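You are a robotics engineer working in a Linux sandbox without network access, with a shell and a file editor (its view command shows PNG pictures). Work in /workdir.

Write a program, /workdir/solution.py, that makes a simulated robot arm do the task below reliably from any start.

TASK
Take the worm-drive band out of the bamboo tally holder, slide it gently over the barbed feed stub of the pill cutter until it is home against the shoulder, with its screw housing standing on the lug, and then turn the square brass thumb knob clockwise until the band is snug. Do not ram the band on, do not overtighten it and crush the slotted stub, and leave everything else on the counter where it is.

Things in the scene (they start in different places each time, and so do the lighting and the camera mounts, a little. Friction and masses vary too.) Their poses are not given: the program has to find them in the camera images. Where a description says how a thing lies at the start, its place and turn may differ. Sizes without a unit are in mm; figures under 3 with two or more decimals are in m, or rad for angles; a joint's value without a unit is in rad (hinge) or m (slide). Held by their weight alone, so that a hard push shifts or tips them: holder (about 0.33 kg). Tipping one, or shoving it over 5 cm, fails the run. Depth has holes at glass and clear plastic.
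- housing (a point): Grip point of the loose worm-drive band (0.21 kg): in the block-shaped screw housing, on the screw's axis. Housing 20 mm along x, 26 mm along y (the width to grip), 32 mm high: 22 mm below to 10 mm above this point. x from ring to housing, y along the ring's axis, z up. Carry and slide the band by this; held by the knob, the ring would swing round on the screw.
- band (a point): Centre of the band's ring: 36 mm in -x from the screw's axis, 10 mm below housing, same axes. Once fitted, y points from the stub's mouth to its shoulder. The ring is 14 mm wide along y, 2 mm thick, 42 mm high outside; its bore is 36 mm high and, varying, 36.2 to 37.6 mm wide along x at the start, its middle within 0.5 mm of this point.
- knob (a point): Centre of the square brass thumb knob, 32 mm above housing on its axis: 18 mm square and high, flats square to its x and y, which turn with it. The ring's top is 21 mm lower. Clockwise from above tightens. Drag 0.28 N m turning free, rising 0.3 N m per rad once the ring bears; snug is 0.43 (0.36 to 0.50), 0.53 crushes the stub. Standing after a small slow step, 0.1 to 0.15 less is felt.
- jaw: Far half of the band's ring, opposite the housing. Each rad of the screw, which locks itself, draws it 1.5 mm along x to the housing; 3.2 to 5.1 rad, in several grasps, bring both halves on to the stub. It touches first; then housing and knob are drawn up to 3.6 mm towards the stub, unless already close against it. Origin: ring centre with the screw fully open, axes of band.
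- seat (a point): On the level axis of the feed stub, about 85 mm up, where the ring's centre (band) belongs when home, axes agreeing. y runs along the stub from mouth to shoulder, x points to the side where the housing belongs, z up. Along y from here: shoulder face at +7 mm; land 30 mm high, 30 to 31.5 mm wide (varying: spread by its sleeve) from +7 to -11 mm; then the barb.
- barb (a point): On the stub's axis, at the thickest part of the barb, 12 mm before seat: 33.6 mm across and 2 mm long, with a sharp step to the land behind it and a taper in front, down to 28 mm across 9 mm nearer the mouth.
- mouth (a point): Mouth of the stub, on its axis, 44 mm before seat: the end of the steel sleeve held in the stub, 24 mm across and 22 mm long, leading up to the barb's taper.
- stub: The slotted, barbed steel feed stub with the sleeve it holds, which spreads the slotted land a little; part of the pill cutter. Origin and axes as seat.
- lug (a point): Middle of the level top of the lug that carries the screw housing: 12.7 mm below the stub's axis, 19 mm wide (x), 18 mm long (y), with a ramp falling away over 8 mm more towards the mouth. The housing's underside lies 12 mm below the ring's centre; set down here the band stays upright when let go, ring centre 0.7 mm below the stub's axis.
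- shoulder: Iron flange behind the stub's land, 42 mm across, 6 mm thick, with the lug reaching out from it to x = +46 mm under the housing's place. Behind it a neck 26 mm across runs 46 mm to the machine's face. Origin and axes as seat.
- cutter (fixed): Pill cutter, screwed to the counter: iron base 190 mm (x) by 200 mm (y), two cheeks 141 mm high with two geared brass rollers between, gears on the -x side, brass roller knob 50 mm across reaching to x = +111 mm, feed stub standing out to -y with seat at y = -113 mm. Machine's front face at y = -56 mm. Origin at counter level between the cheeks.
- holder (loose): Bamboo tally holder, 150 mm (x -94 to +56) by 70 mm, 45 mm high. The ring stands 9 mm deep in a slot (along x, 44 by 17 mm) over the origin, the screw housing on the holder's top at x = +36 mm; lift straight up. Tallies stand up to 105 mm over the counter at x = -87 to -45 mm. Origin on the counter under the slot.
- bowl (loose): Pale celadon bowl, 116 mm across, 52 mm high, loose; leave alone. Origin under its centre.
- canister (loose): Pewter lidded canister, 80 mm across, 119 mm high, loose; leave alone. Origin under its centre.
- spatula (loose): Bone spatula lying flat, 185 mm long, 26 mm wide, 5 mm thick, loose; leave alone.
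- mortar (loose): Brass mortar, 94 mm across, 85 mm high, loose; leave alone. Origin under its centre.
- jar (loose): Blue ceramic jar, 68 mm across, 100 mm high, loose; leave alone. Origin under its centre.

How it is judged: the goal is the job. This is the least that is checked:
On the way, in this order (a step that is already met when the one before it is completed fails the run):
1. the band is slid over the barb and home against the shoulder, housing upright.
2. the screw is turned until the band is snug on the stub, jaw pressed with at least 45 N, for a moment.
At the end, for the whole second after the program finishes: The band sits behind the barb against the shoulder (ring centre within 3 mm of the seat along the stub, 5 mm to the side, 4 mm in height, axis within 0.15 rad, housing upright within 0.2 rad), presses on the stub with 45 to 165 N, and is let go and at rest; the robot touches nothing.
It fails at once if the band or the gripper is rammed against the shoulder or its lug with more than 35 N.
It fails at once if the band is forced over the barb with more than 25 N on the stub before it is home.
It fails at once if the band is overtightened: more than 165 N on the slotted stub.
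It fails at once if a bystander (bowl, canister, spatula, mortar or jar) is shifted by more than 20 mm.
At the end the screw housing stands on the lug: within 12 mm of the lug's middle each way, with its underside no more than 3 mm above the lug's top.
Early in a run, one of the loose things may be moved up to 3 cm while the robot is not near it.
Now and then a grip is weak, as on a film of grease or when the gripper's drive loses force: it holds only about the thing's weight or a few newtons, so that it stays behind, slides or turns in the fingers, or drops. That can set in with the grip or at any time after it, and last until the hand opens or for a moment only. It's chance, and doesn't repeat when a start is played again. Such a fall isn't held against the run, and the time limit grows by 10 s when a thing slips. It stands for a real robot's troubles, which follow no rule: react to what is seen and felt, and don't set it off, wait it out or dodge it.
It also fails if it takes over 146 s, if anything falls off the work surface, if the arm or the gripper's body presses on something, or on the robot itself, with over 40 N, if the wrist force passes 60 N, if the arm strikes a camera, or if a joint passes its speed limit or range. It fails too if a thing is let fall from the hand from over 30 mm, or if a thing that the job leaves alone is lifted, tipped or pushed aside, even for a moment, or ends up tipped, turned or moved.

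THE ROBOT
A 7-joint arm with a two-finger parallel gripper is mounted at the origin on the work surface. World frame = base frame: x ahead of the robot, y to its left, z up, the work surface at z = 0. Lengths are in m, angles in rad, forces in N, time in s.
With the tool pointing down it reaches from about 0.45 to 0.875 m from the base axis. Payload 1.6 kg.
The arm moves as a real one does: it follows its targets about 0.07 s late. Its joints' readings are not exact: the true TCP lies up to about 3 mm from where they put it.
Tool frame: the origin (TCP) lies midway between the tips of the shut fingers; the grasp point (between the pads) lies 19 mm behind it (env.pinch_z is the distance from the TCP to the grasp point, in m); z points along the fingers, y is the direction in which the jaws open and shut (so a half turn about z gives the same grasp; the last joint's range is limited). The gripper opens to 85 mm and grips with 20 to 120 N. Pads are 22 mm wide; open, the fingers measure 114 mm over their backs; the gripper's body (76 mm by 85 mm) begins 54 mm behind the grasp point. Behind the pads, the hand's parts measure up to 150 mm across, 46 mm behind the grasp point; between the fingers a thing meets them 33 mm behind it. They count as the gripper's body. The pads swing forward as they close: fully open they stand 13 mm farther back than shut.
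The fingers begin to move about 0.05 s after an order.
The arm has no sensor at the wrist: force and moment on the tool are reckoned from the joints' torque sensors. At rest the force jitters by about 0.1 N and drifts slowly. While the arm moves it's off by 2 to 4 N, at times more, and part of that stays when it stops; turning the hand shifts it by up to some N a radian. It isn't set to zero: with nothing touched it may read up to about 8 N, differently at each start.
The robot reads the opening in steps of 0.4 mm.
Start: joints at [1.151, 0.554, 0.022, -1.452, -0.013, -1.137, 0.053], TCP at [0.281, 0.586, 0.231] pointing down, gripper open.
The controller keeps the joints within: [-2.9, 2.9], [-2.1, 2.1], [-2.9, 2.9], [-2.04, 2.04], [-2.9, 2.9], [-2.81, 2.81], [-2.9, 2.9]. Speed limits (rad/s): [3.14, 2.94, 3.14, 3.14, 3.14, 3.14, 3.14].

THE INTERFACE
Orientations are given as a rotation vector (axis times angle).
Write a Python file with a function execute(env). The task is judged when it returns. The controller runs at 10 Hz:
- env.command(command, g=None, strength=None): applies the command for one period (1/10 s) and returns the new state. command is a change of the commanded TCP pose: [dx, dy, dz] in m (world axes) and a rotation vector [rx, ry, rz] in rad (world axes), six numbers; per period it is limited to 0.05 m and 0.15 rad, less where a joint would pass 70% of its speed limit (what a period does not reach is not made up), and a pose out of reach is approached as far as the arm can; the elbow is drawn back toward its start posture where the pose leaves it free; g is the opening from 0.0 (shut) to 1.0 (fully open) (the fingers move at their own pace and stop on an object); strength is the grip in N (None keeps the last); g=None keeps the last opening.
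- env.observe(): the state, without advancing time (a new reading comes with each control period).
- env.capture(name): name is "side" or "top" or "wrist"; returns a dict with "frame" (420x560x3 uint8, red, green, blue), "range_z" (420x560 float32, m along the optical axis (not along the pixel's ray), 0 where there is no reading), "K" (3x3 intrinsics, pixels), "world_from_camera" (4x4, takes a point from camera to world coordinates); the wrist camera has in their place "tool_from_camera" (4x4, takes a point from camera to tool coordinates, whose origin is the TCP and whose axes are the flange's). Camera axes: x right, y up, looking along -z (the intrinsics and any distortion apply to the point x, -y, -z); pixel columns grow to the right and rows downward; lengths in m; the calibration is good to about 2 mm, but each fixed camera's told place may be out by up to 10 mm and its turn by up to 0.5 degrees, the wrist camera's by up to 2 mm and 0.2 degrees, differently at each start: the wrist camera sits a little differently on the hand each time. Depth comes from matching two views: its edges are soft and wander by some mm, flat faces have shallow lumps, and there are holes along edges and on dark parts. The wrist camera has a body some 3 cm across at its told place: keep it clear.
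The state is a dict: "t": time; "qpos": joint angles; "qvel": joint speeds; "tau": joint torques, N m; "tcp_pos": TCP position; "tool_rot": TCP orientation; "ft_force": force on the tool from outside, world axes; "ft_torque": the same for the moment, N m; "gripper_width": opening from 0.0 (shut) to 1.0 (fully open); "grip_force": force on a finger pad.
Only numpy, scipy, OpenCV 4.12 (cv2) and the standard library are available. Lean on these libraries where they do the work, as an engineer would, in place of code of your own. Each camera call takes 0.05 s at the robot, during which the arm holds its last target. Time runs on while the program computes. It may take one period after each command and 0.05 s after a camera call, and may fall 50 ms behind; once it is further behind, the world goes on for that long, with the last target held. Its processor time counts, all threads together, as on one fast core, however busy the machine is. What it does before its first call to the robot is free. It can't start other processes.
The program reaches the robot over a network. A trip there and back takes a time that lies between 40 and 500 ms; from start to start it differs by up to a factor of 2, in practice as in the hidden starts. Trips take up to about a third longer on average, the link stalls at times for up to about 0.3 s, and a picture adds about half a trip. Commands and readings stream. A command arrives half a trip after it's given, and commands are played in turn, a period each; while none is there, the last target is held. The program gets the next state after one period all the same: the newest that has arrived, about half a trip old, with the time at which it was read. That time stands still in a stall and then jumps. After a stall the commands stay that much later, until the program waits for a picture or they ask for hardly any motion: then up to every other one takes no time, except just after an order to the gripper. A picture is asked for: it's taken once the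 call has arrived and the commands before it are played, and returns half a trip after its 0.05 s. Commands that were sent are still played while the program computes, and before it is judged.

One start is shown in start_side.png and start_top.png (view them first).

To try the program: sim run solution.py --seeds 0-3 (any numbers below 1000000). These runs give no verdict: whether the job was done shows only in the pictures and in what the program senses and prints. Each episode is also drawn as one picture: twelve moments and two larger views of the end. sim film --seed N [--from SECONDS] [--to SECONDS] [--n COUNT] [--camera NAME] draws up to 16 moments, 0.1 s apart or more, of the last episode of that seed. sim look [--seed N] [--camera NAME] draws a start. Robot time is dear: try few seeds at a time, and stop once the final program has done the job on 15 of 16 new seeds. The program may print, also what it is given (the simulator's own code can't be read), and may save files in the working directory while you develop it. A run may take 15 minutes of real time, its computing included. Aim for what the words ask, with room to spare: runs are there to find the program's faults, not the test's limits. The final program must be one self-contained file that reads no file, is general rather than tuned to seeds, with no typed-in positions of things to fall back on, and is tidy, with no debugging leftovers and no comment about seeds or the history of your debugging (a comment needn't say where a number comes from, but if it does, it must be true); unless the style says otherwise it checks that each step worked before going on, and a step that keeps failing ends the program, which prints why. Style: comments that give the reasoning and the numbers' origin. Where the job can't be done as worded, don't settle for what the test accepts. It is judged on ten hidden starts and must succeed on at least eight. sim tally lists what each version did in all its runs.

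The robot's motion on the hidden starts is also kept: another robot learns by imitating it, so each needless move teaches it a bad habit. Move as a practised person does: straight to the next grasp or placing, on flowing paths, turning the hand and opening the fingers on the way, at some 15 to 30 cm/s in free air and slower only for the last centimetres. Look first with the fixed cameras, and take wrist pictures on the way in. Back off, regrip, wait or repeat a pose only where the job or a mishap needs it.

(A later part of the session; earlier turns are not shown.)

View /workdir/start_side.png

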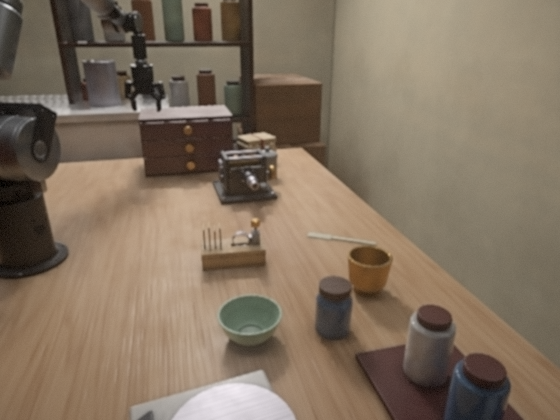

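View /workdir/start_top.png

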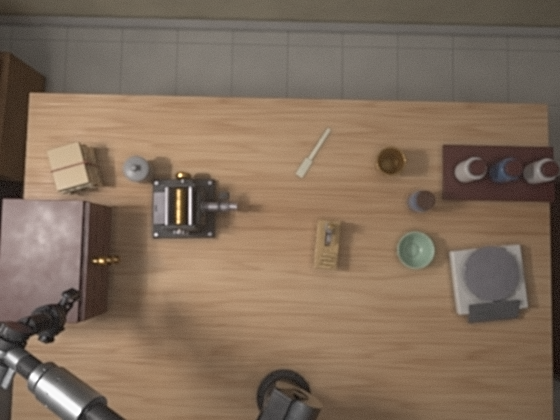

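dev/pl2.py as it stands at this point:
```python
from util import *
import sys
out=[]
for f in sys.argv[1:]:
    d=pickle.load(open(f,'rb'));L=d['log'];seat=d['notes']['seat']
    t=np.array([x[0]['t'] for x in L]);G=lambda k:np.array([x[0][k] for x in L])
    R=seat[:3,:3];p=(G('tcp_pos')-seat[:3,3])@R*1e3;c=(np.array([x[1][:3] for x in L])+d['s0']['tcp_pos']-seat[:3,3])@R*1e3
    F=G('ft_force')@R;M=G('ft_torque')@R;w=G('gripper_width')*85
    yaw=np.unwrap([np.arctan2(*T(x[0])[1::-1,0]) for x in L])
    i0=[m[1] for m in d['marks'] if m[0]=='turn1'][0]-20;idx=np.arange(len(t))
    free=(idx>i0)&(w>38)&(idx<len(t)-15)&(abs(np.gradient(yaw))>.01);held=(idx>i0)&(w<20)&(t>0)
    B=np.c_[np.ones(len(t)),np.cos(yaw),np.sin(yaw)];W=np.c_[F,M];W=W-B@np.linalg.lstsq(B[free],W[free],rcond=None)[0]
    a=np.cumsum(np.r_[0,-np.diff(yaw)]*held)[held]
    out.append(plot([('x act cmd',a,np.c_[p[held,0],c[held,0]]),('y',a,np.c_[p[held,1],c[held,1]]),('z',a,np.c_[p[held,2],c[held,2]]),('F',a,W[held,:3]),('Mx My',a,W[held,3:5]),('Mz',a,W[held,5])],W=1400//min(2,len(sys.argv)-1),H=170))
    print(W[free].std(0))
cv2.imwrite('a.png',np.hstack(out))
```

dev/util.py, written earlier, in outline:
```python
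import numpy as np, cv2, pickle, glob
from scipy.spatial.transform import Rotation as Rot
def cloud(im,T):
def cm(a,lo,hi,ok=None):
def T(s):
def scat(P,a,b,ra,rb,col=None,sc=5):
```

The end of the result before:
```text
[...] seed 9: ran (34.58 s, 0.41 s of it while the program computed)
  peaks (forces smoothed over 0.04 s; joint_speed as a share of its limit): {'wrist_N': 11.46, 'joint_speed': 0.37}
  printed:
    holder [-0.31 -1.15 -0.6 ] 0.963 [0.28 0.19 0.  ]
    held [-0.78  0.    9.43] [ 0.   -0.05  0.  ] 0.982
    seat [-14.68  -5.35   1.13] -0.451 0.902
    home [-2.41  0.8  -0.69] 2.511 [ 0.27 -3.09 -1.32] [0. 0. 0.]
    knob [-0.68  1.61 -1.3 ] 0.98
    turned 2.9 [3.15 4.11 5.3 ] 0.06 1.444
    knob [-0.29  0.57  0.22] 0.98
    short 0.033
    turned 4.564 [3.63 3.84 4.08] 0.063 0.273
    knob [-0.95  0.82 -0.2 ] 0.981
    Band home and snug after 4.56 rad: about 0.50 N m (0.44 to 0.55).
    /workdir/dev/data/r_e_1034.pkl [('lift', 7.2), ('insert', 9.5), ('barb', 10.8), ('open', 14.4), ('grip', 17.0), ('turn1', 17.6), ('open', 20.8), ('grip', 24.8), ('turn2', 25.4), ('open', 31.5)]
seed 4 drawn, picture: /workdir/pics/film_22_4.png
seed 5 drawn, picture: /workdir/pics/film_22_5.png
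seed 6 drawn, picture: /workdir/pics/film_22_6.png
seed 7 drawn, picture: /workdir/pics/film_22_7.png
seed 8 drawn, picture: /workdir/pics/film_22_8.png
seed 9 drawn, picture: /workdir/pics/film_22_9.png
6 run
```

```bash
cd /workdir/dev; python3 pl2.py data/r_e_0182.pkl data/r_e_0467.pkl; cat > pl6.py <<'E'
from util import *
import sys
ser=[]
for f in sys.argv[1:]:
    d=pickle.load(open(f,'rb'));L=d['log']
    t=np.array([x[0]['t'] for x in L]);G=lambda k:np.array([x[0][k] for x in L])
    ser+=[('Mz,tau7 '+f,t,np.c_[G('ft_torque')[:,2],G('tau')[:,6]]),('F',t,G('ft_force')),('Mxy',t,G('ft_torque')[:,:2]),('q7',t,G('qpos')[:,6])]
cv2.imwrite('b.png',plot(ser,H=170))
E
python3 pl6.py data/r_e_0182.pkl data/r_e_0467.pkl
```

View /workdir/dev/a.png

View /workdir/dev/b.png

```text
[0.64558705 0.67180748 0.78693709 0.2464878  0.23963087 0.12971196]
[0.70996053 0.59007148 0.67886111 0.12161094 0.13754088 0.11983044]
```

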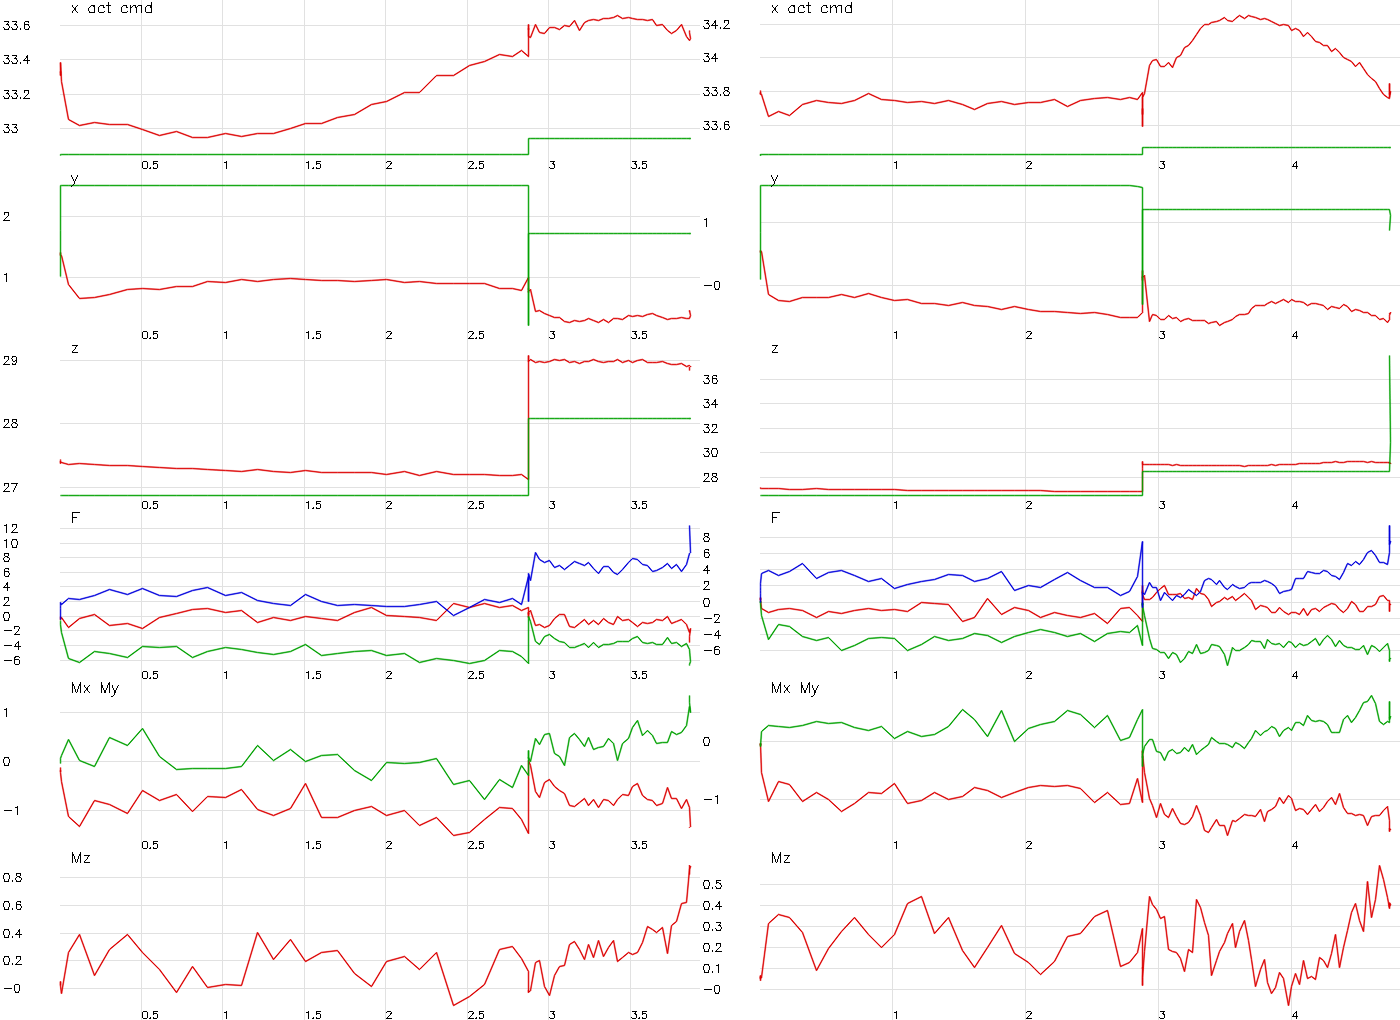

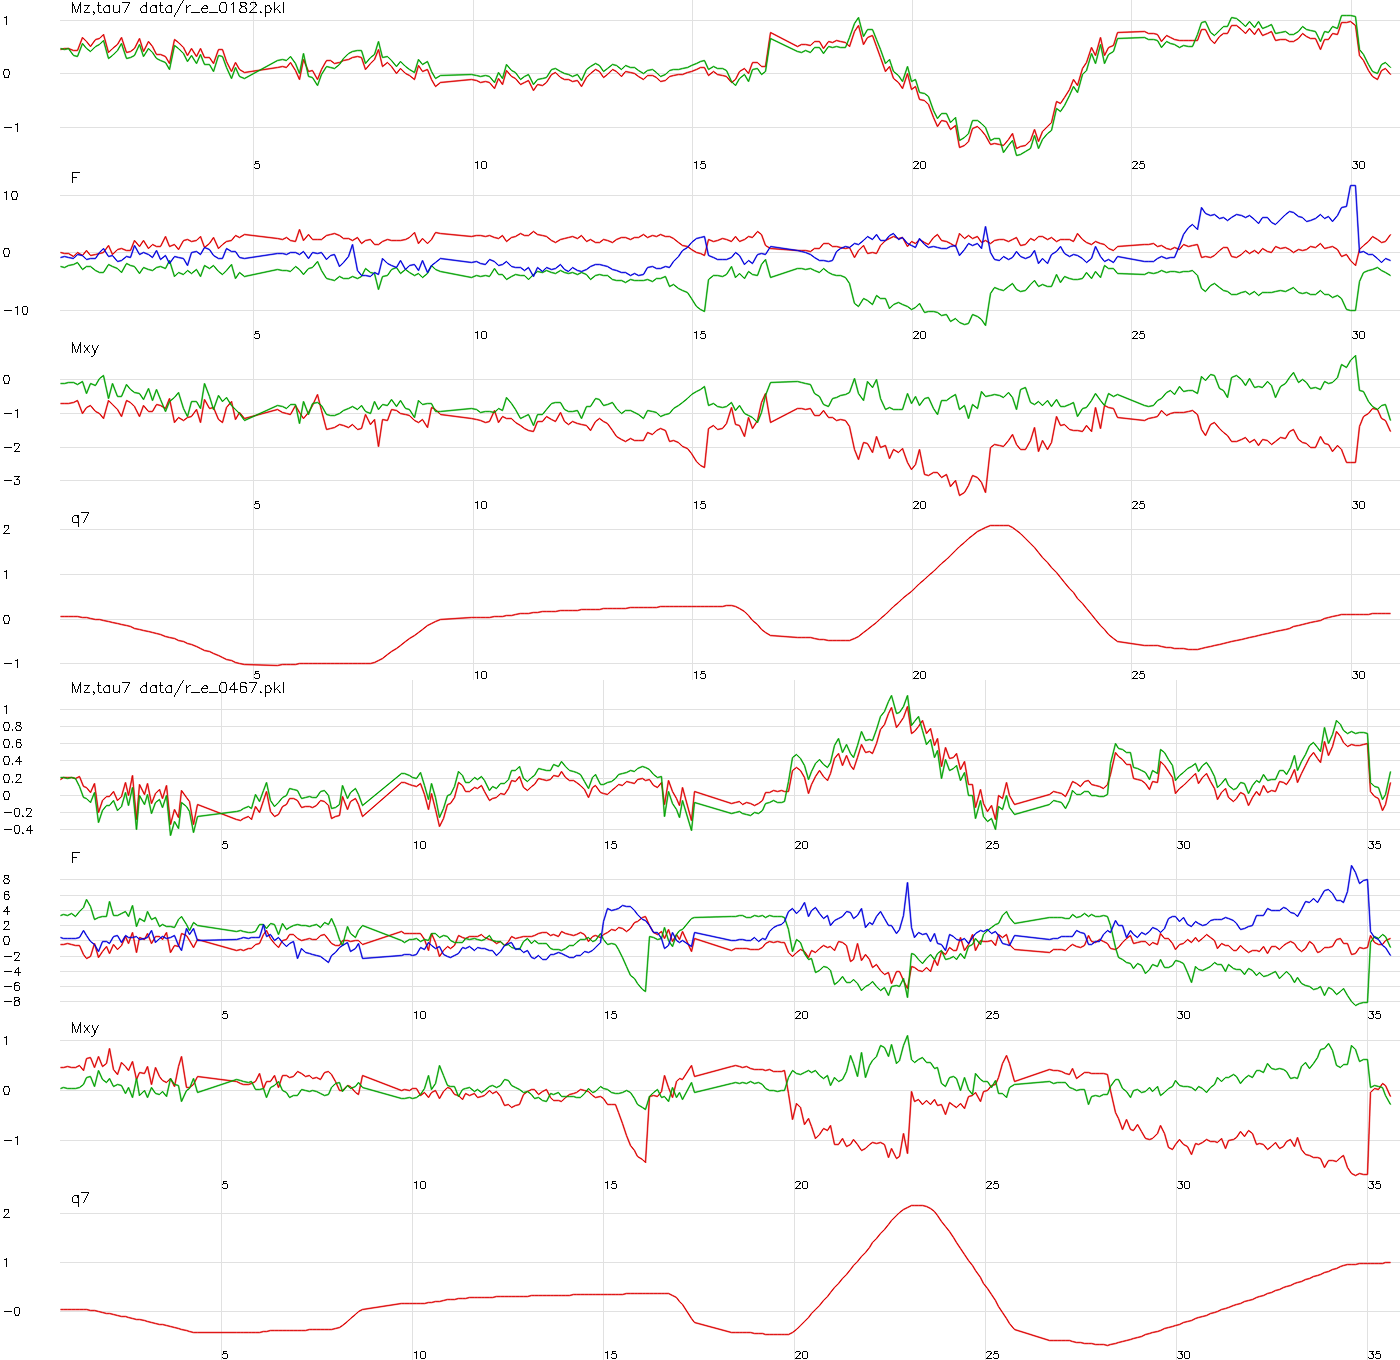

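```bash
cd /workdir/dev; cat > lev.py <<'E'
from util import *
np.set_printoptions(suppress=True,precision=3,linewidth=170)
for f in sorted(glob.glob('data/r_[ane]_*')+glob.glob('data/r_d_*')):
    d=pickle.load(open(f,'rb'));L=d['log'];G=lambda k:np.array([x[0][k] for x in L])
    R=Rot.from_rotvec(G('tool_rot'));w=G('gripper_width')*85;F=G('ft_force');M=G('ft_torque');t=G('t')
    ok=(w[1:]>38)&(w[:-1]>38)&(np.diff(t)>0)&(abs(np.diff(G('qpos'),axis=0)).max(1)>.01)
    print(f,ok.sum())
    for nm,(a,b) in dict(world=(F,M),tool=(R.inv().apply(F),R.inv().apply(M))).items():
        dF=np.diff(a,axis=0)[ok];dM=np.diff(b,axis=0)[ok];c=np.linalg.lstsq(dF,dM,rcond=None)[0]
        print('  ',nm,dF.std(0),dM.std(0),'->',(dM-dF@c).std(0),c.T.ravel())
E
python3 lev.py
```

```text
data/r_a_0127.pkl 98
   world [1.072 0.863 0.78 ] [0.04  0.063 0.074] -> [0.033 0.026 0.048] [ 0.001  0.026  0.009 -0.028 -0.004 -0.055 -0.022  0.061 -0.003]
   tool [1.008 0.921 0.78 ] [0.033 0.067 0.074] -> [0.014 0.023 0.02 ] [-0.001 -0.025  0.019  0.026 -0.004 -0.067 -0.024  0.077 -0.002]
data/r_d_0164.pkl 96
   world [0.893 0.87  0.783] [0.06  0.058 0.073] -> [0.029 0.041 0.048] [ 0.003 -0.037 -0.053  0.042 -0.001 -0.019  0.057  0.016 -0.004]
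   tool [0.953 0.8   0.783] [0.072 0.038 0.072] -> [0.02  0.018 0.017] [ 0.     0.04   0.075 -0.035 -0.003  0.006 -0.074 -0.008  0.001]
data/r_d_1394.pkl 89
   world [0.764 0.918 0.898] [0.063 0.062 0.043] -> [0.024 0.018 0.026] [-0.003  0.064  0.004 -0.063 -0.004 -0.031  0.002  0.038 -0.001]
   tool [0.83  0.865 0.897] [0.057 0.067 0.043] -> [0.016 0.018 0.016] [-0.003 -0.064  0.007  0.062 -0.003 -0.036 -0.007  0.045 -0.001]
data/r_e_0182.pkl 92
   world [0.842 1.029 0.937] [0.332 0.289 0.18 ] -> [0.087 0.121 0.128] [ 0.     0.304  0.091 -0.29  -0.009  0.11  -0.085 -0.109  0.021]
   tool [0.918 1.004 0.936] [0.329 0.305 0.18 ] -> [0.063 0.055 0.042] [ 0.01  -0.292 -0.16   0.295 -0.003  0.112  0.159 -0.109  0.004]
data/r_e_0439.pkl 87
   world [0.958 0.904 0.715] [0.037 0.054 0.092] -> [0.035 0.031 0.059] [ 0.008  0.01   0.005 -0.007 -0.002  0.064 -0.032 -0.067 -0.002]
   tool [0.979 0.897 0.715] [0.037 0.052 0.092] -> [0.021 0.022 0.024] [ 0.003 -0.005 -0.04   0.003  0.001  0.066  0.053 -0.071  0.002]
data/r_e_0467.pkl 76
   world [1.128 0.894 0.868] [0.201 0.179 0.187] -> [0.102 0.057 0.139] [ 0.009  0.143 -0.103 -0.147  0.001  0.055  0.111 -0.031 -0.033]
   tool [1.086 0.913 0.868] [0.183 0.194 0.188] -> [0.041 0.032 0.029] [-0.004 -0.138  0.128  0.142  0.002  0.11  -0.141 -0.107 -0.012]
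data/r_e_0827.pkl 85
   world [0.996 0.875 0.984] [0.12  0.118 0.067] -> [0.032 0.028 0.035] [-0.     0.117  0.046 -0.11  -0.    -0.029 -0.044  0.029 -0.   ]
   tool [0.885 1.019 0.984] [0.127 0.115 0.067] -> [0.021 0.026 0.015] [-0.003 -0.113 -0.04   0.107  0.001 -0.047  0.039  0.047  0.   ]
data/r_e_1034.pkl 98
   world [0.774 0.895 0.95 ] [0.055 0.084 0.088] -> [0.043 0.039 0.055] [ 0.002 -0.028  0.026  0.034 -0.001  0.075 -0.029 -0.075  0.003]
   tool [0.631 1.013 0.95 ] [0.068 0.075 0.088] -> [0.022 0.023 0.02 ] [ 0.001  0.034 -0.058 -0.036  0.001  0.073  0.068 -0.07  -0.   ]
data/r_e_4354.pkl 89
   world [0.926 1.156 0.87 ] [0.156 0.144 0.052] -> [0.053 0.032 0.037] [ 0.002  0.127 -0.023 -0.15   0.004  0.021  0.029 -0.026  0.004]
   tool [0.89  1.182 0.869] [0.158 0.14  0.052] -> [0.042 0.03  0.023] [ 0.004 -0.126  0.03   0.147  0.004  0.041 -0.033 -0.036  0.002]
data/r_n_0127.pkl 263
   world [0.491 0.568 0.565] [0.039 0.037 0.046] -> [0.028 0.025 0.03 ] [ 0.003  0.029 -0.041 -0.031 -0.002 -0.038  0.053  0.042 -0.003]
   tool [0.538 0.522 0.565] [0.023 0.048 0.046] -> [0.016 0.018 0.018] [ 0.    -0.023  0.022  0.026  0.001 -0.073 -0.025  0.075 -0.003]
```

```bash
cd /workdir/dev; cat > an.py <<'E'
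from util import *
np.set_printoptions(suppress=True,precision=3,linewidth=170)
def skew(r): return np.array([[0,-r[2],r[1]],[r[2],0,-r[0]],[-r[1],r[0],0]])
class Run:
    def __init__(s,f):
        d=s.d=pickle.load(open(f,'rb'));L=d['log'];G=s.G=lambda k:np.array([x[0][k] for x in L]);s.f=f
        s.R=R=Rot.from_rotvec(G('tool_rot'));s.w=w=G('gripper_width')*85;s.F=G('ft_force');s.M=G('ft_torque');s.t=t=G('t');s.q=G('qpos');s.p=G('tcp_pos')
        s.mk={}
        for x in d['marks']: s.mk.setdefault(x[0],x[1])
        s.Ft=R.inv().apply(s.F);s.Mt=R.inv().apply(s.M)
        ok=(w[1:]>38)&(w[:-1]>38)&(np.diff(t)>0)&(abs(np.diff(s.q,axis=0)).max(1)>.01)
        A=np.vstack([-skew(x) for x in np.diff(s.Ft,axis=0)[ok]]);s.r=np.linalg.lstsq(A,np.diff(s.Mt,axis=0)[ok].ravel(),rcond=None)[0]
        s.W=R.apply(s.Mt-np.cross(s.r,s.Ft));m=R.as_matrix();s.yaw=np.unwrap(np.arctan2(m[:,1,0],m[:,0,0]));s.zax=m[:,:,2]
        i=np.arange(len(t));s.seat=d['notes']['seat']
        s.free=(w>38)&(i>s.mk['turn1']-25)&(i<s.mk['turn2'])&(abs(np.gradient(s.yaw))>.01)
        s.held=(w<17.5)&(i>s.mk['turn1']-2);s.a=np.cumsum(np.r_[0,-np.diff(s.yaw)]*s.held)
        s.cmd=np.array([x[1] for x in L])
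    def unbias(s,X):
        B=np.c_[np.ones(len(s.t)),np.cos(s.yaw),np.sin(s.yaw)];return X-B@np.linalg.lstsq(B[s.free],X[s.free],rcond=None)[0]
E
cat > pl7.py <<'E'
from an import *
import sys
cols=[]
for f in sys.argv[1:]:
    r=Run(f);m=r.held&(np.arange(len(r.t))>r.mk['turn2']+6)&(np.gradient(r.yaw)<-.02);a=r.a[m];S=r.seat[:3,:3]
    W=r.unbias(r.W);F=r.unbias(r.F);M=r.unbias(r.M);print(f,r.r,W[r.free].std(0),r.W[r.free].std(0))
    lag=(r.yaw+.3*r.t)[m]*1e3;dl=np.diff(lag);dl-=np.round(dl/2.5)*2.5;lag=np.r_[0,np.cumsum(dl)]
    u=r.R.apply(np.array([0,0,.2])-r.r);Tt=(W*u).sum(1)/u[:,2]
    dp=((r.p[m]-r.p[m][0])@S)*1e3;dz=(r.zax[m]-r.zax[m][0])@S*1e3
    cols.append(plot([(f+' Mz, Wz',a,np.c_[M[m,2],W[m,2]]),('T via u',a,Tt[m]),('Wxy',a,W[m]@S[:,:2]),('F',a,F[m]@S),('lag',a,lag),('dp',a,dp),('tilt',a,dz[:,:2])],W=1600//len(sys.argv[1:]),H=170))
cv2.imwrite('a.png',np.hstack(cols))
E
python3 pl7.py data/r_e_4354.pkl data/r_e_0827.pkl data/r_e_1034.pkl; cp a.png b.png;  python3 pl7.py data/r_e_0182.pkl data/r_e_0467.pkl data/r_e_0439.pkl
```

View /workdir/dev/b.png

View /workdir/dev/a.png

```text
data/r_e_4354.pkl [-0.038  0.032  0.134] [0.022 0.02  0.013] [0.026 0.027 0.016]
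data/r_e_0827.pkl [ 0.047 -0.039  0.111] [0.017 0.02  0.01 ] [0.017 0.02  0.016]
data/r_e_1034.pkl [-0.072 -0.061 -0.034] [0.015 0.019 0.013] [0.016 0.02  0.013]
data/r_e_0182.pkl [-0.11  -0.159  0.293] [0.042 0.03  0.019] [0.043 0.035 0.041]
data/r_e_0467.pkl [-0.108  0.136  0.14 ] [0.027 0.025 0.021] [0.032 0.028 0.022]
data/r_e_0439.pkl [-0.07  -0.049  0.004] [0.012 0.018 0.015] [0.012 0.018 0.016]
```

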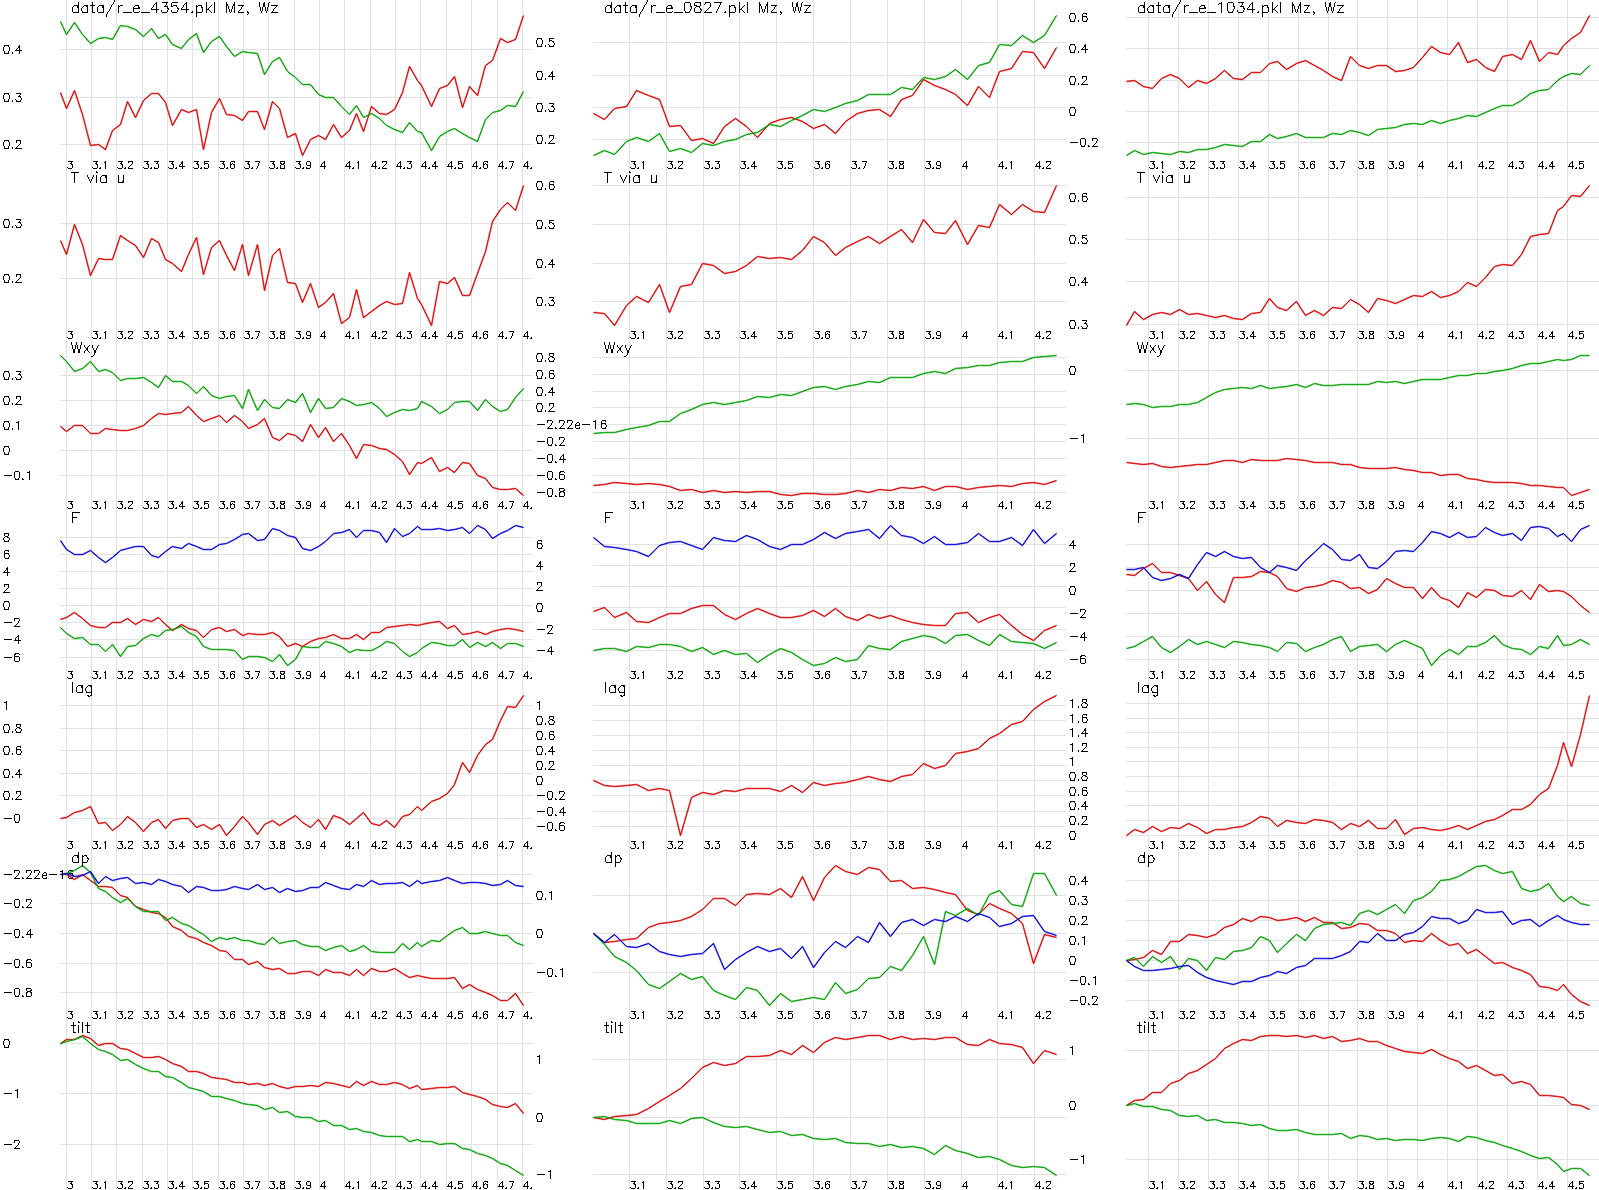

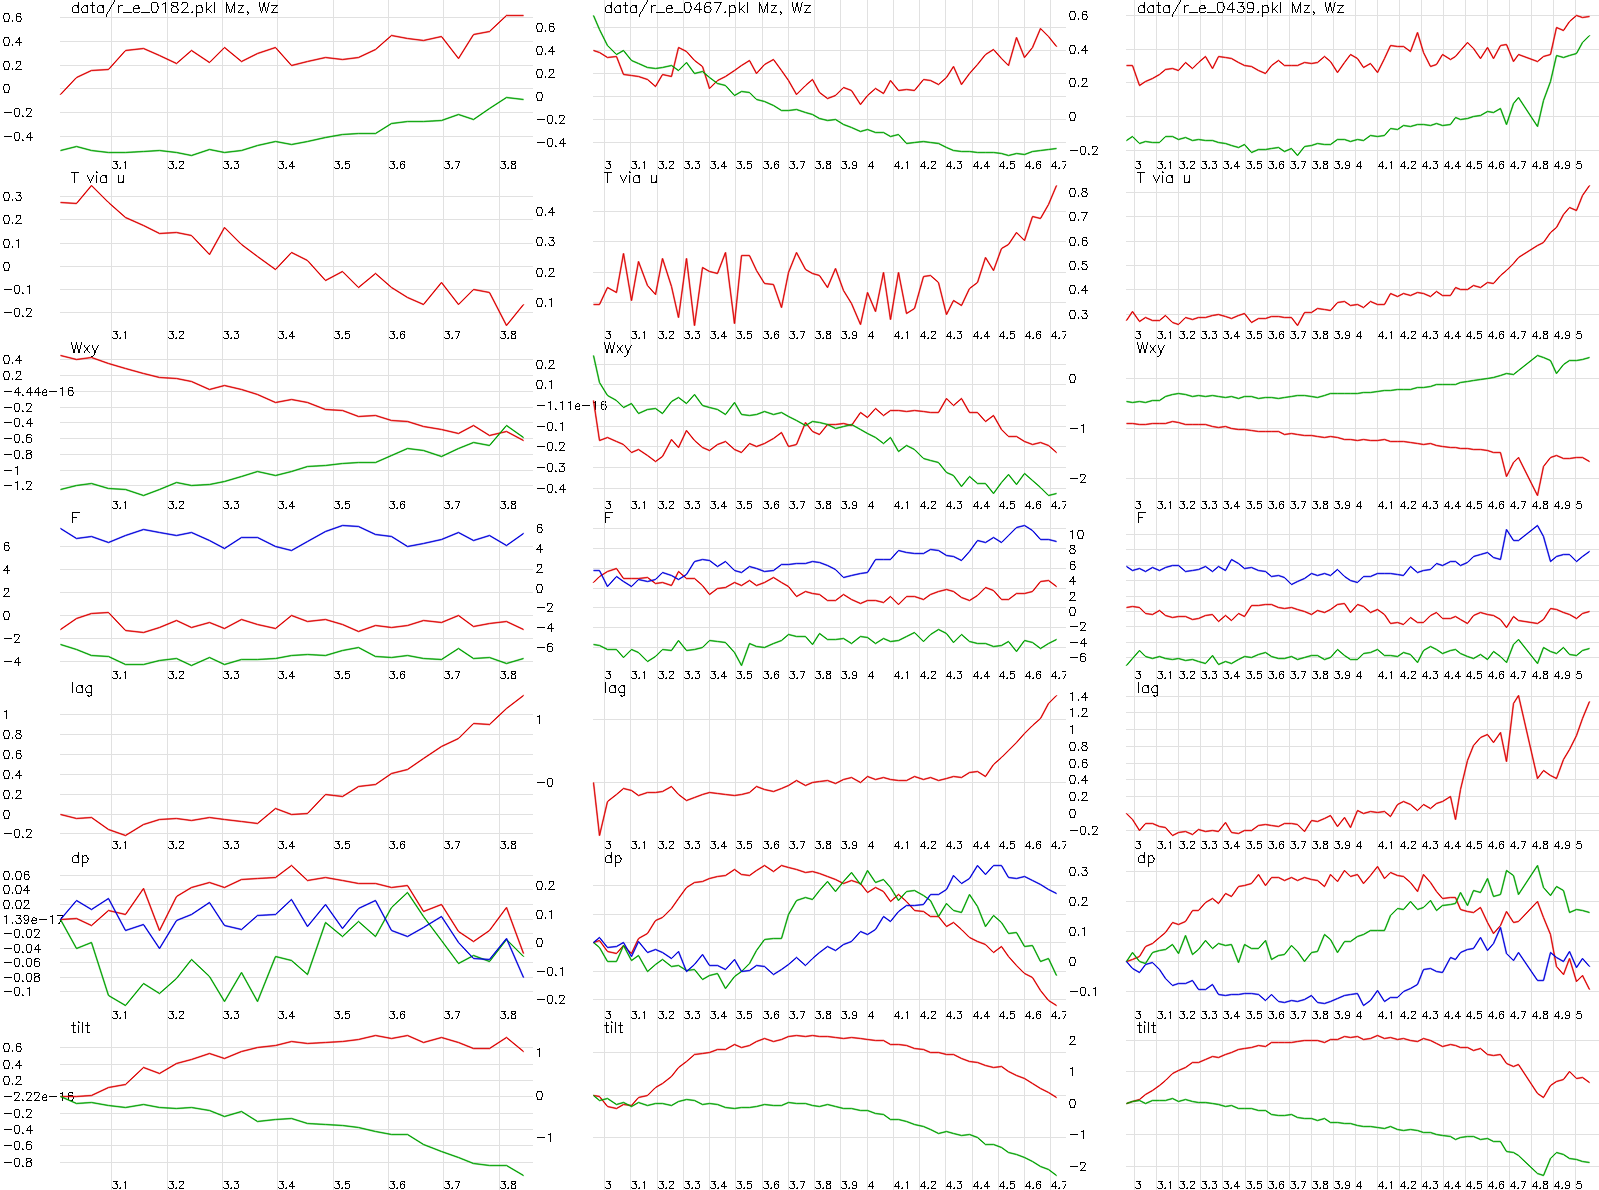

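```bash
cd /workdir/dev; cat > pl8.py <<'E'
from an import *
ser=[];X=[];Y=[]
for f in sorted(glob.glob('data/r_e_*')):
    r=Run(f);i=np.arange(len(r.t));out=[]
    for nm,k,v in(('turn1',r.mk['turn1'],1.),('turn2',r.mk['turn2'],.3)):
        c=r.cmd[:,5];kk=k+8
        m=r.held&(i>k+4)&(i<k+90)&(np.gradient(r.yaw)<-.02)&((i<r.mk['turn2']) if nm=='turn1' else True)
        y0=np.arctan2(*T(r.d['s0'])[1::-1,0])
        lag=((r.yaw-(y0+c[kk])+v*r.t)[m]*1e3)%(v/.12)
        out.append((r.a[m],lag))
    ser.append((f,out[1][0],np.c_[out[1][1],r.unbias(r.M)[m,2]*5]));print(f,np.median(out[0][1]).round(2),np.median(out[1][1][3:12]).round(2),r.q[r.mk['turn2']])
cv2.imwrite('a.png',plot(ser,H=220))
r=Run('data/r_e_4354.pkl');k=r.mk['turn2'];y0=np.arctan2(*T(r.d['s0'])[1::-1,0])
print(np.c_[r.t,(r.yaw-y0-r.cmd[:,5])*1e3,r.w,r.M[:,2],r.G('tau')[:,6]-r.M[:,2]][k-6:k+14]);print(np.c_[r.t,(r.yaw-y0-r.cmd[:,5])*1e3,r.w,r.M[:,2],r.G('tau')[:,6]-r.M[:,2]][-26:])
E
python3 pl8.py
```

View /workdir/dev/a.png

```text
data/r_e_0182.pkl 0.39 1.22 [ 0.012  0.599  0.273 -1.709 -0.202 -0.859 -0.665]
data/r_e_0439.pkl 0.33 0.15 [-0.025  0.56   0.26  -1.783 -0.187 -0.823 -1.255]
data/r_e_0467.pkl 0.3 1.94 [ 0.091  0.697  0.301 -1.512 -0.233 -0.967 -0.65 ]
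data/r_e_0827.pkl 5.26 1.17 [-0.144  0.644  0.294 -1.619 -0.221 -0.91  -1.011]
data/r_e_1034.pkl 0.16 1.95 [-0.241  0.721  0.307 -1.468 -0.24  -0.989 -1.189]
data/r_e_4354.pkl 0.64 1.09 [ 0.183  0.532  0.239 -1.839 -0.169 -0.789 -0.862]
[[ 27.833 -28.181  44.019  -0.138  -0.129]
 [ 27.925 -13.389  44.019  -0.168  -0.125]
 [ 28.025  -2.71   44.019  -0.19   -0.109]
 [ 28.125  -0.195  32.141  -0.217  -0.116]
 [ 28.225  -0.04   17.118  -0.147  -0.168]
 [ 28.325   0.173  16.42   -0.187  -0.142]
 [ 28.433  30.076  16.42   -0.207  -0.107]
 [ 28.525  59.978  16.42   -0.192  -0.135]
 [ 28.625  89.999  16.42   -0.209  -0.121]
 [ 28.733 120.006  16.42   -0.196  -0.122]
 [ 28.833 147.973  16.42   -0.208   0.148]
 [ 28.933 154.831  16.42   -0.098   0.117]
 [ 29.025 158.808  16.42    0.1     0.143]
 [ 29.133 156.085  16.42    0.149   0.127]
 [ 29.225 158.586  16.42    0.113   0.126]
 [ 29.325 158.624  16.42    0.148   0.111]
 [ 29.425 158.645  16.42    0.098   0.125]
 [ 29.533 156.188  16.42    0.029   0.124]
 [ 29.633 156.042  16.42    0.03    0.132]
 [ 29.733 156.049  16.42    0.017   0.133]]
[[ 33.892 168.632  16.42    0.128   0.14 ]
 [ 34.025 158.726  16.42    0.085   0.168]
 [ 34.125 158.75   16.42    0.125   0.139]
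 [ 34.233 156.304  16.42    0.132   0.129]
 [ 34.325 158.879  16.42    0.153   0.129]
 [ 34.425 159.07   16.42    0.09    0.138]
 [ 34.525 158.979  16.42    0.135   0.129]
 [ 34.625 159.129  16.42    0.117   0.171]
 [ 34.725 159.23   16.42    0.182   0.138]
 [ 34.825 159.272  16.42    0.195   0.127]
 [ 34.925 129.438  16.42    0.242   0.14 ]
 [ 35.025  99.568  16.42    0.236   0.135]
 [ 35.125  69.557  16.42    0.243   0.143]
 [ 35.225  39.667  16.42    0.297   0.12 ]
 [ 35.333   9.903  16.42    0.321   0.12 ]
 [ 35.425   1.743  16.42    0.35    0.115]
 [ 35.533   1.478  16.42    0.314   0.135]
 [ 35.625   1.475  16.42    0.331   0.129]
 [ 35.725   1.409  16.42    0.315   0.14 ]
 [ 35.825   1.386  16.42    0.338   0.115]
 [ 35.925  -1.122  28.298  -0.185   0.107]
 [ 36.025   0.874  42.971  -0.185   0.114]
 [ 36.133   0.396  44.019  -0.197   0.102]
 [ 36.233   0.012  44.019  -0.202   0.113]
 [ 36.325  -0.384  44.019  -0.199   0.111]
 [ 36.433  -0.421  44.019  -0.16    0.119]]
```

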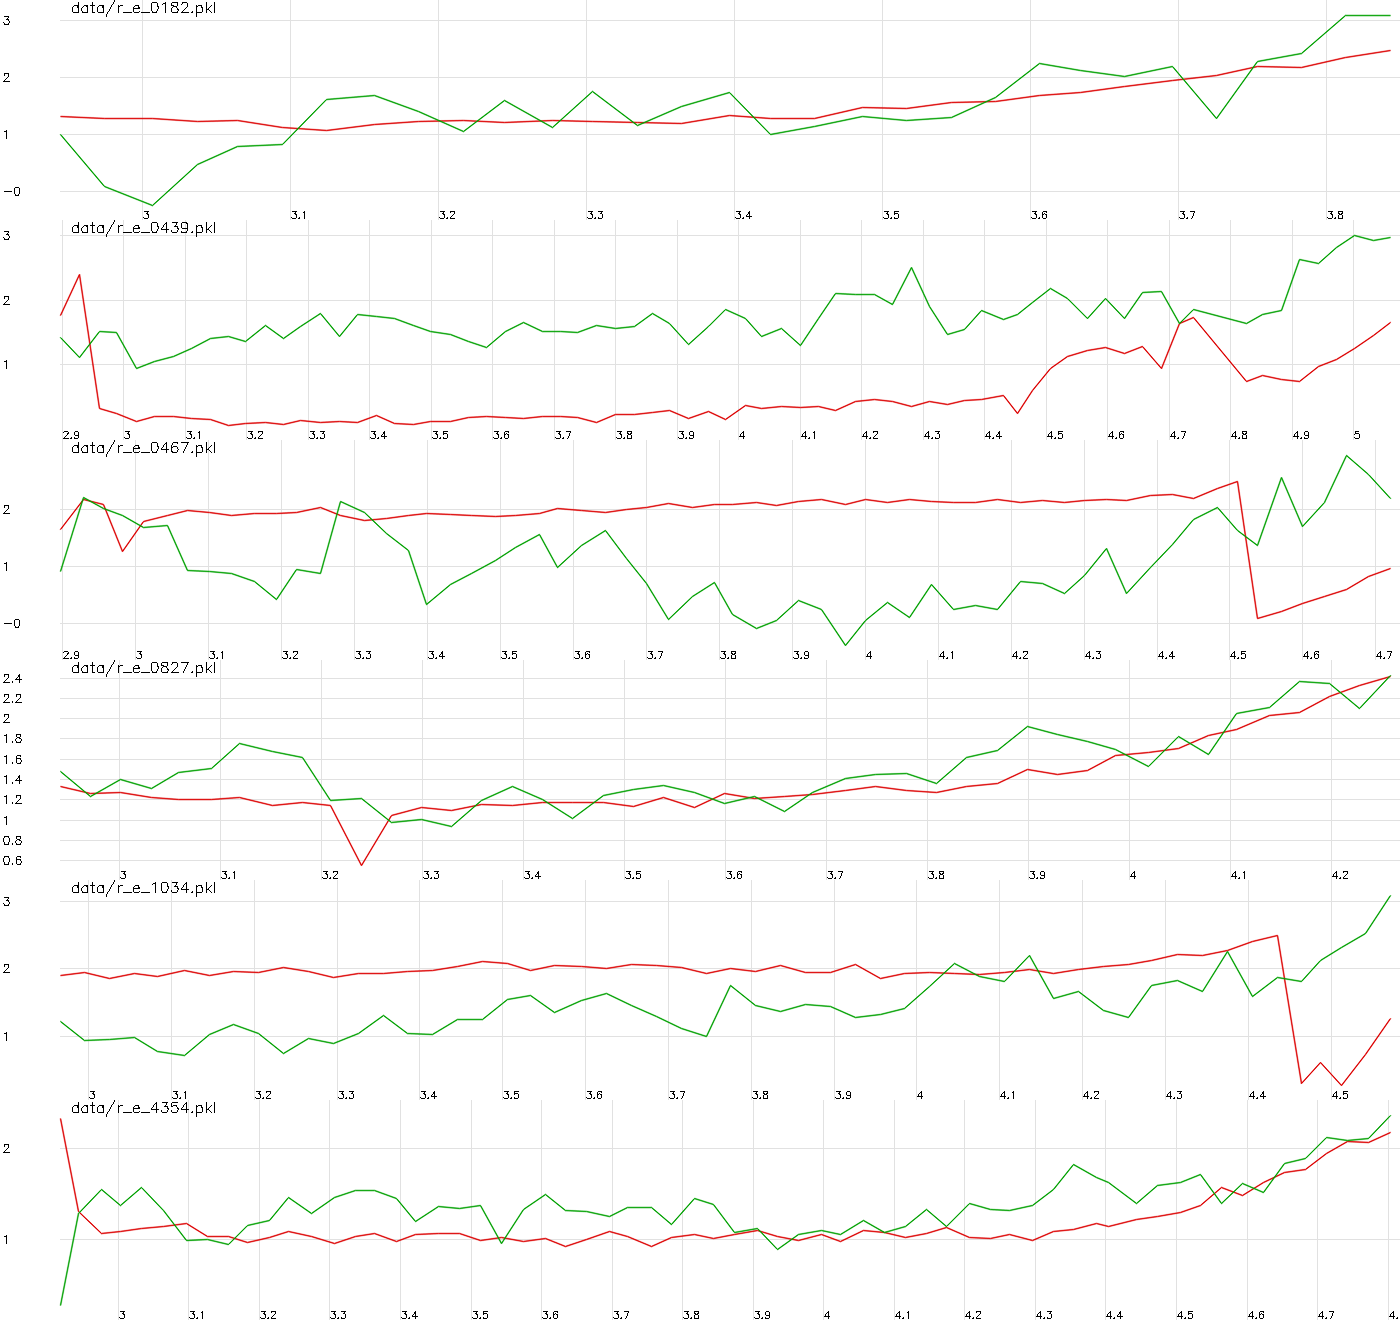

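```bash
cd /workdir/dev; cat > j.py <<'E'
from an import *
for f in sorted(glob.glob('data/r_[abcde]_*')):
    r=Run(f);y0=np.arctan2(*T(r.d['s0'])[1::-1,0]);e=(r.yaw-y0-r.cmd[:,5])*1e3
    u=r.R.apply(np.array([0,0,.2])-r.r);Tt=(r.W*u).sum(1)/u[:,2];fr=r.G('tau')[:,6]-r.M[:,2]
    s=f'{f} rp={np.hypot(*r.r[:2]):.2f} uz={.2-r.r[2]:.2f}'
    for k in np.nonzero(r.held[:-1]&~r.held[1:])[0]:
        s+=f' | a={r.a[k]:.2f} dMz={r.M[k-1:k+1,2].mean()-r.M[k+1:k+3,2].mean():.2f} dTu={Tt[k-1:k+1].mean()-Tt[k+1:k+3].mean():.2f} e={e[k]:.2f} fr={fr[k-3:k+1].mean():.2f}'
    print(s)
r=Run('data/r_n_0127.pkl') if 0 else None
d=pickle.load(open('data/r_n_0127.pkl','rb'));L=d['log'];G=lambda k:np.array([x[0][k] for x in L]);t=G('t')
yaw=np.unwrap([np.arctan2(*T(x[0])[1::-1,0]) for x in L]);c=np.array([x[1][5] for x in L])+np.arctan2(*T(d['s0'])[1::-1,0])
ser=[]
for (n,k,_),v in zip([m for m in d['marks'] if m[0] in 'abcde'],[-.05,-.2,.2,-.5,.5]):
    sl=slice(k+3,k+35);x=(yaw[sl]-v*t[sl])*1e3;ser.append((n,t[sl],np.clip(x-np.median(x),-3,3)))
k=d['marks'][-1][1];ser.append(('steps',t[k:],np.clip((yaw-c)[k:]*1e3,-3,3)))
cv2.imwrite('a.png',plot(ser,H=160))
E
python3 j.py
```

View /workdir/dev/a.png

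```text
data/r_a_0127.pkl rp=0.08 uz=0.18 | a=3.00 dMz=0.31 dTu=0.29 e=-0.57 fr=0.14 | a=4.20 dMz=0.31 dTu=0.29 e=-0.40 fr=0.14
data/r_b_0164.pkl rp=0.07 uz=0.24 | a=3.00 dMz=0.30 dTu=0.32 e=-0.47 fr=0.13 | a=3.90 dMz=0.32 dTu=0.23 e=-0.12 fr=0.13
data/r_b_1394.pkl rp=0.04 uz=0.14 | a=3.00 dMz=0.23 dTu=0.25 e=0.41 fr=0.14 | a=3.73 dMz=0.51 dTu=0.45 e=-0.57 fr=0.14
data/r_c_0164.pkl rp=0.07 uz=0.24 | a=2.50 dMz=0.24 dTu=0.29 e=-0.27 fr=0.12 | a=4.25 dMz=0.33 dTu=0.30 e=-1.34 fr=0.15
data/r_c_1394.pkl rp=0.04 uz=0.14 | a=2.50 dMz=0.27 dTu=0.25 e=0.10 fr=0.13 | a=3.55 dMz=0.40 dTu=0.37 e=-1.83 fr=0.13
data/r_d_0164.pkl rp=0.07 uz=0.24 | a=2.50 dMz=0.24 dTu=0.31 e=-0.44 fr=0.12 | a=4.00 dMz=0.16 dTu=0.23 e=-0.28 fr=0.12
data/r_d_1394.pkl rp=0.04 uz=0.14 | a=2.50 dMz=0.27 dTu=0.23 e=0.62 fr=0.13 | a=3.79 dMz=0.57 dTu=0.47 e=0.62 fr=0.14
data/r_e_0182.pkl rp=0.19 uz=-0.09 | a=2.88 dMz=0.20 dTu=0.45 e=22.42 fr=0.13 | a=3.87 dMz=0.64 dTu=-0.19 e=1.63 fr=0.13
data/r_e_0439.pkl rp=0.08 uz=0.20 | a=2.89 dMz=0.39 dTu=0.32 e=-53.69 fr=0.12 | a=5.08 dMz=0.60 dTu=0.82 e=1.52 fr=0.13
data/r_e_0467.pkl rp=0.17 uz=0.06 | a=2.88 dMz=0.23 dTu=0.21 e=-48.30 fr=0.14 | a=4.74 dMz=0.58 dTu=0.49 e=0.55 fr=0.14
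data/r_e_0827.pkl rp=0.06 uz=0.09 | a=2.88 dMz=0.27 dTu=0.25 e=24.79 fr=0.14 | a=4.28 dMz=0.48 dTu=0.61 e=1.66 fr=0.13
data/r_e_1034.pkl rp=0.09 uz=0.23 | a=2.89 dMz=0.20 dTu=0.28 e=12.72 fr=0.10 | a=4.58 dMz=0.64 dTu=0.65 e=-0.08 fr=0.13
data/r_e_4354.pkl rp=0.05 uz=0.07 | a=2.89 dMz=0.23 dTu=0.26 e=-60.73 fr=0.13 | a=4.84 dMz=0.51 dTu=0.43 e=1.39 fr=0.13
```

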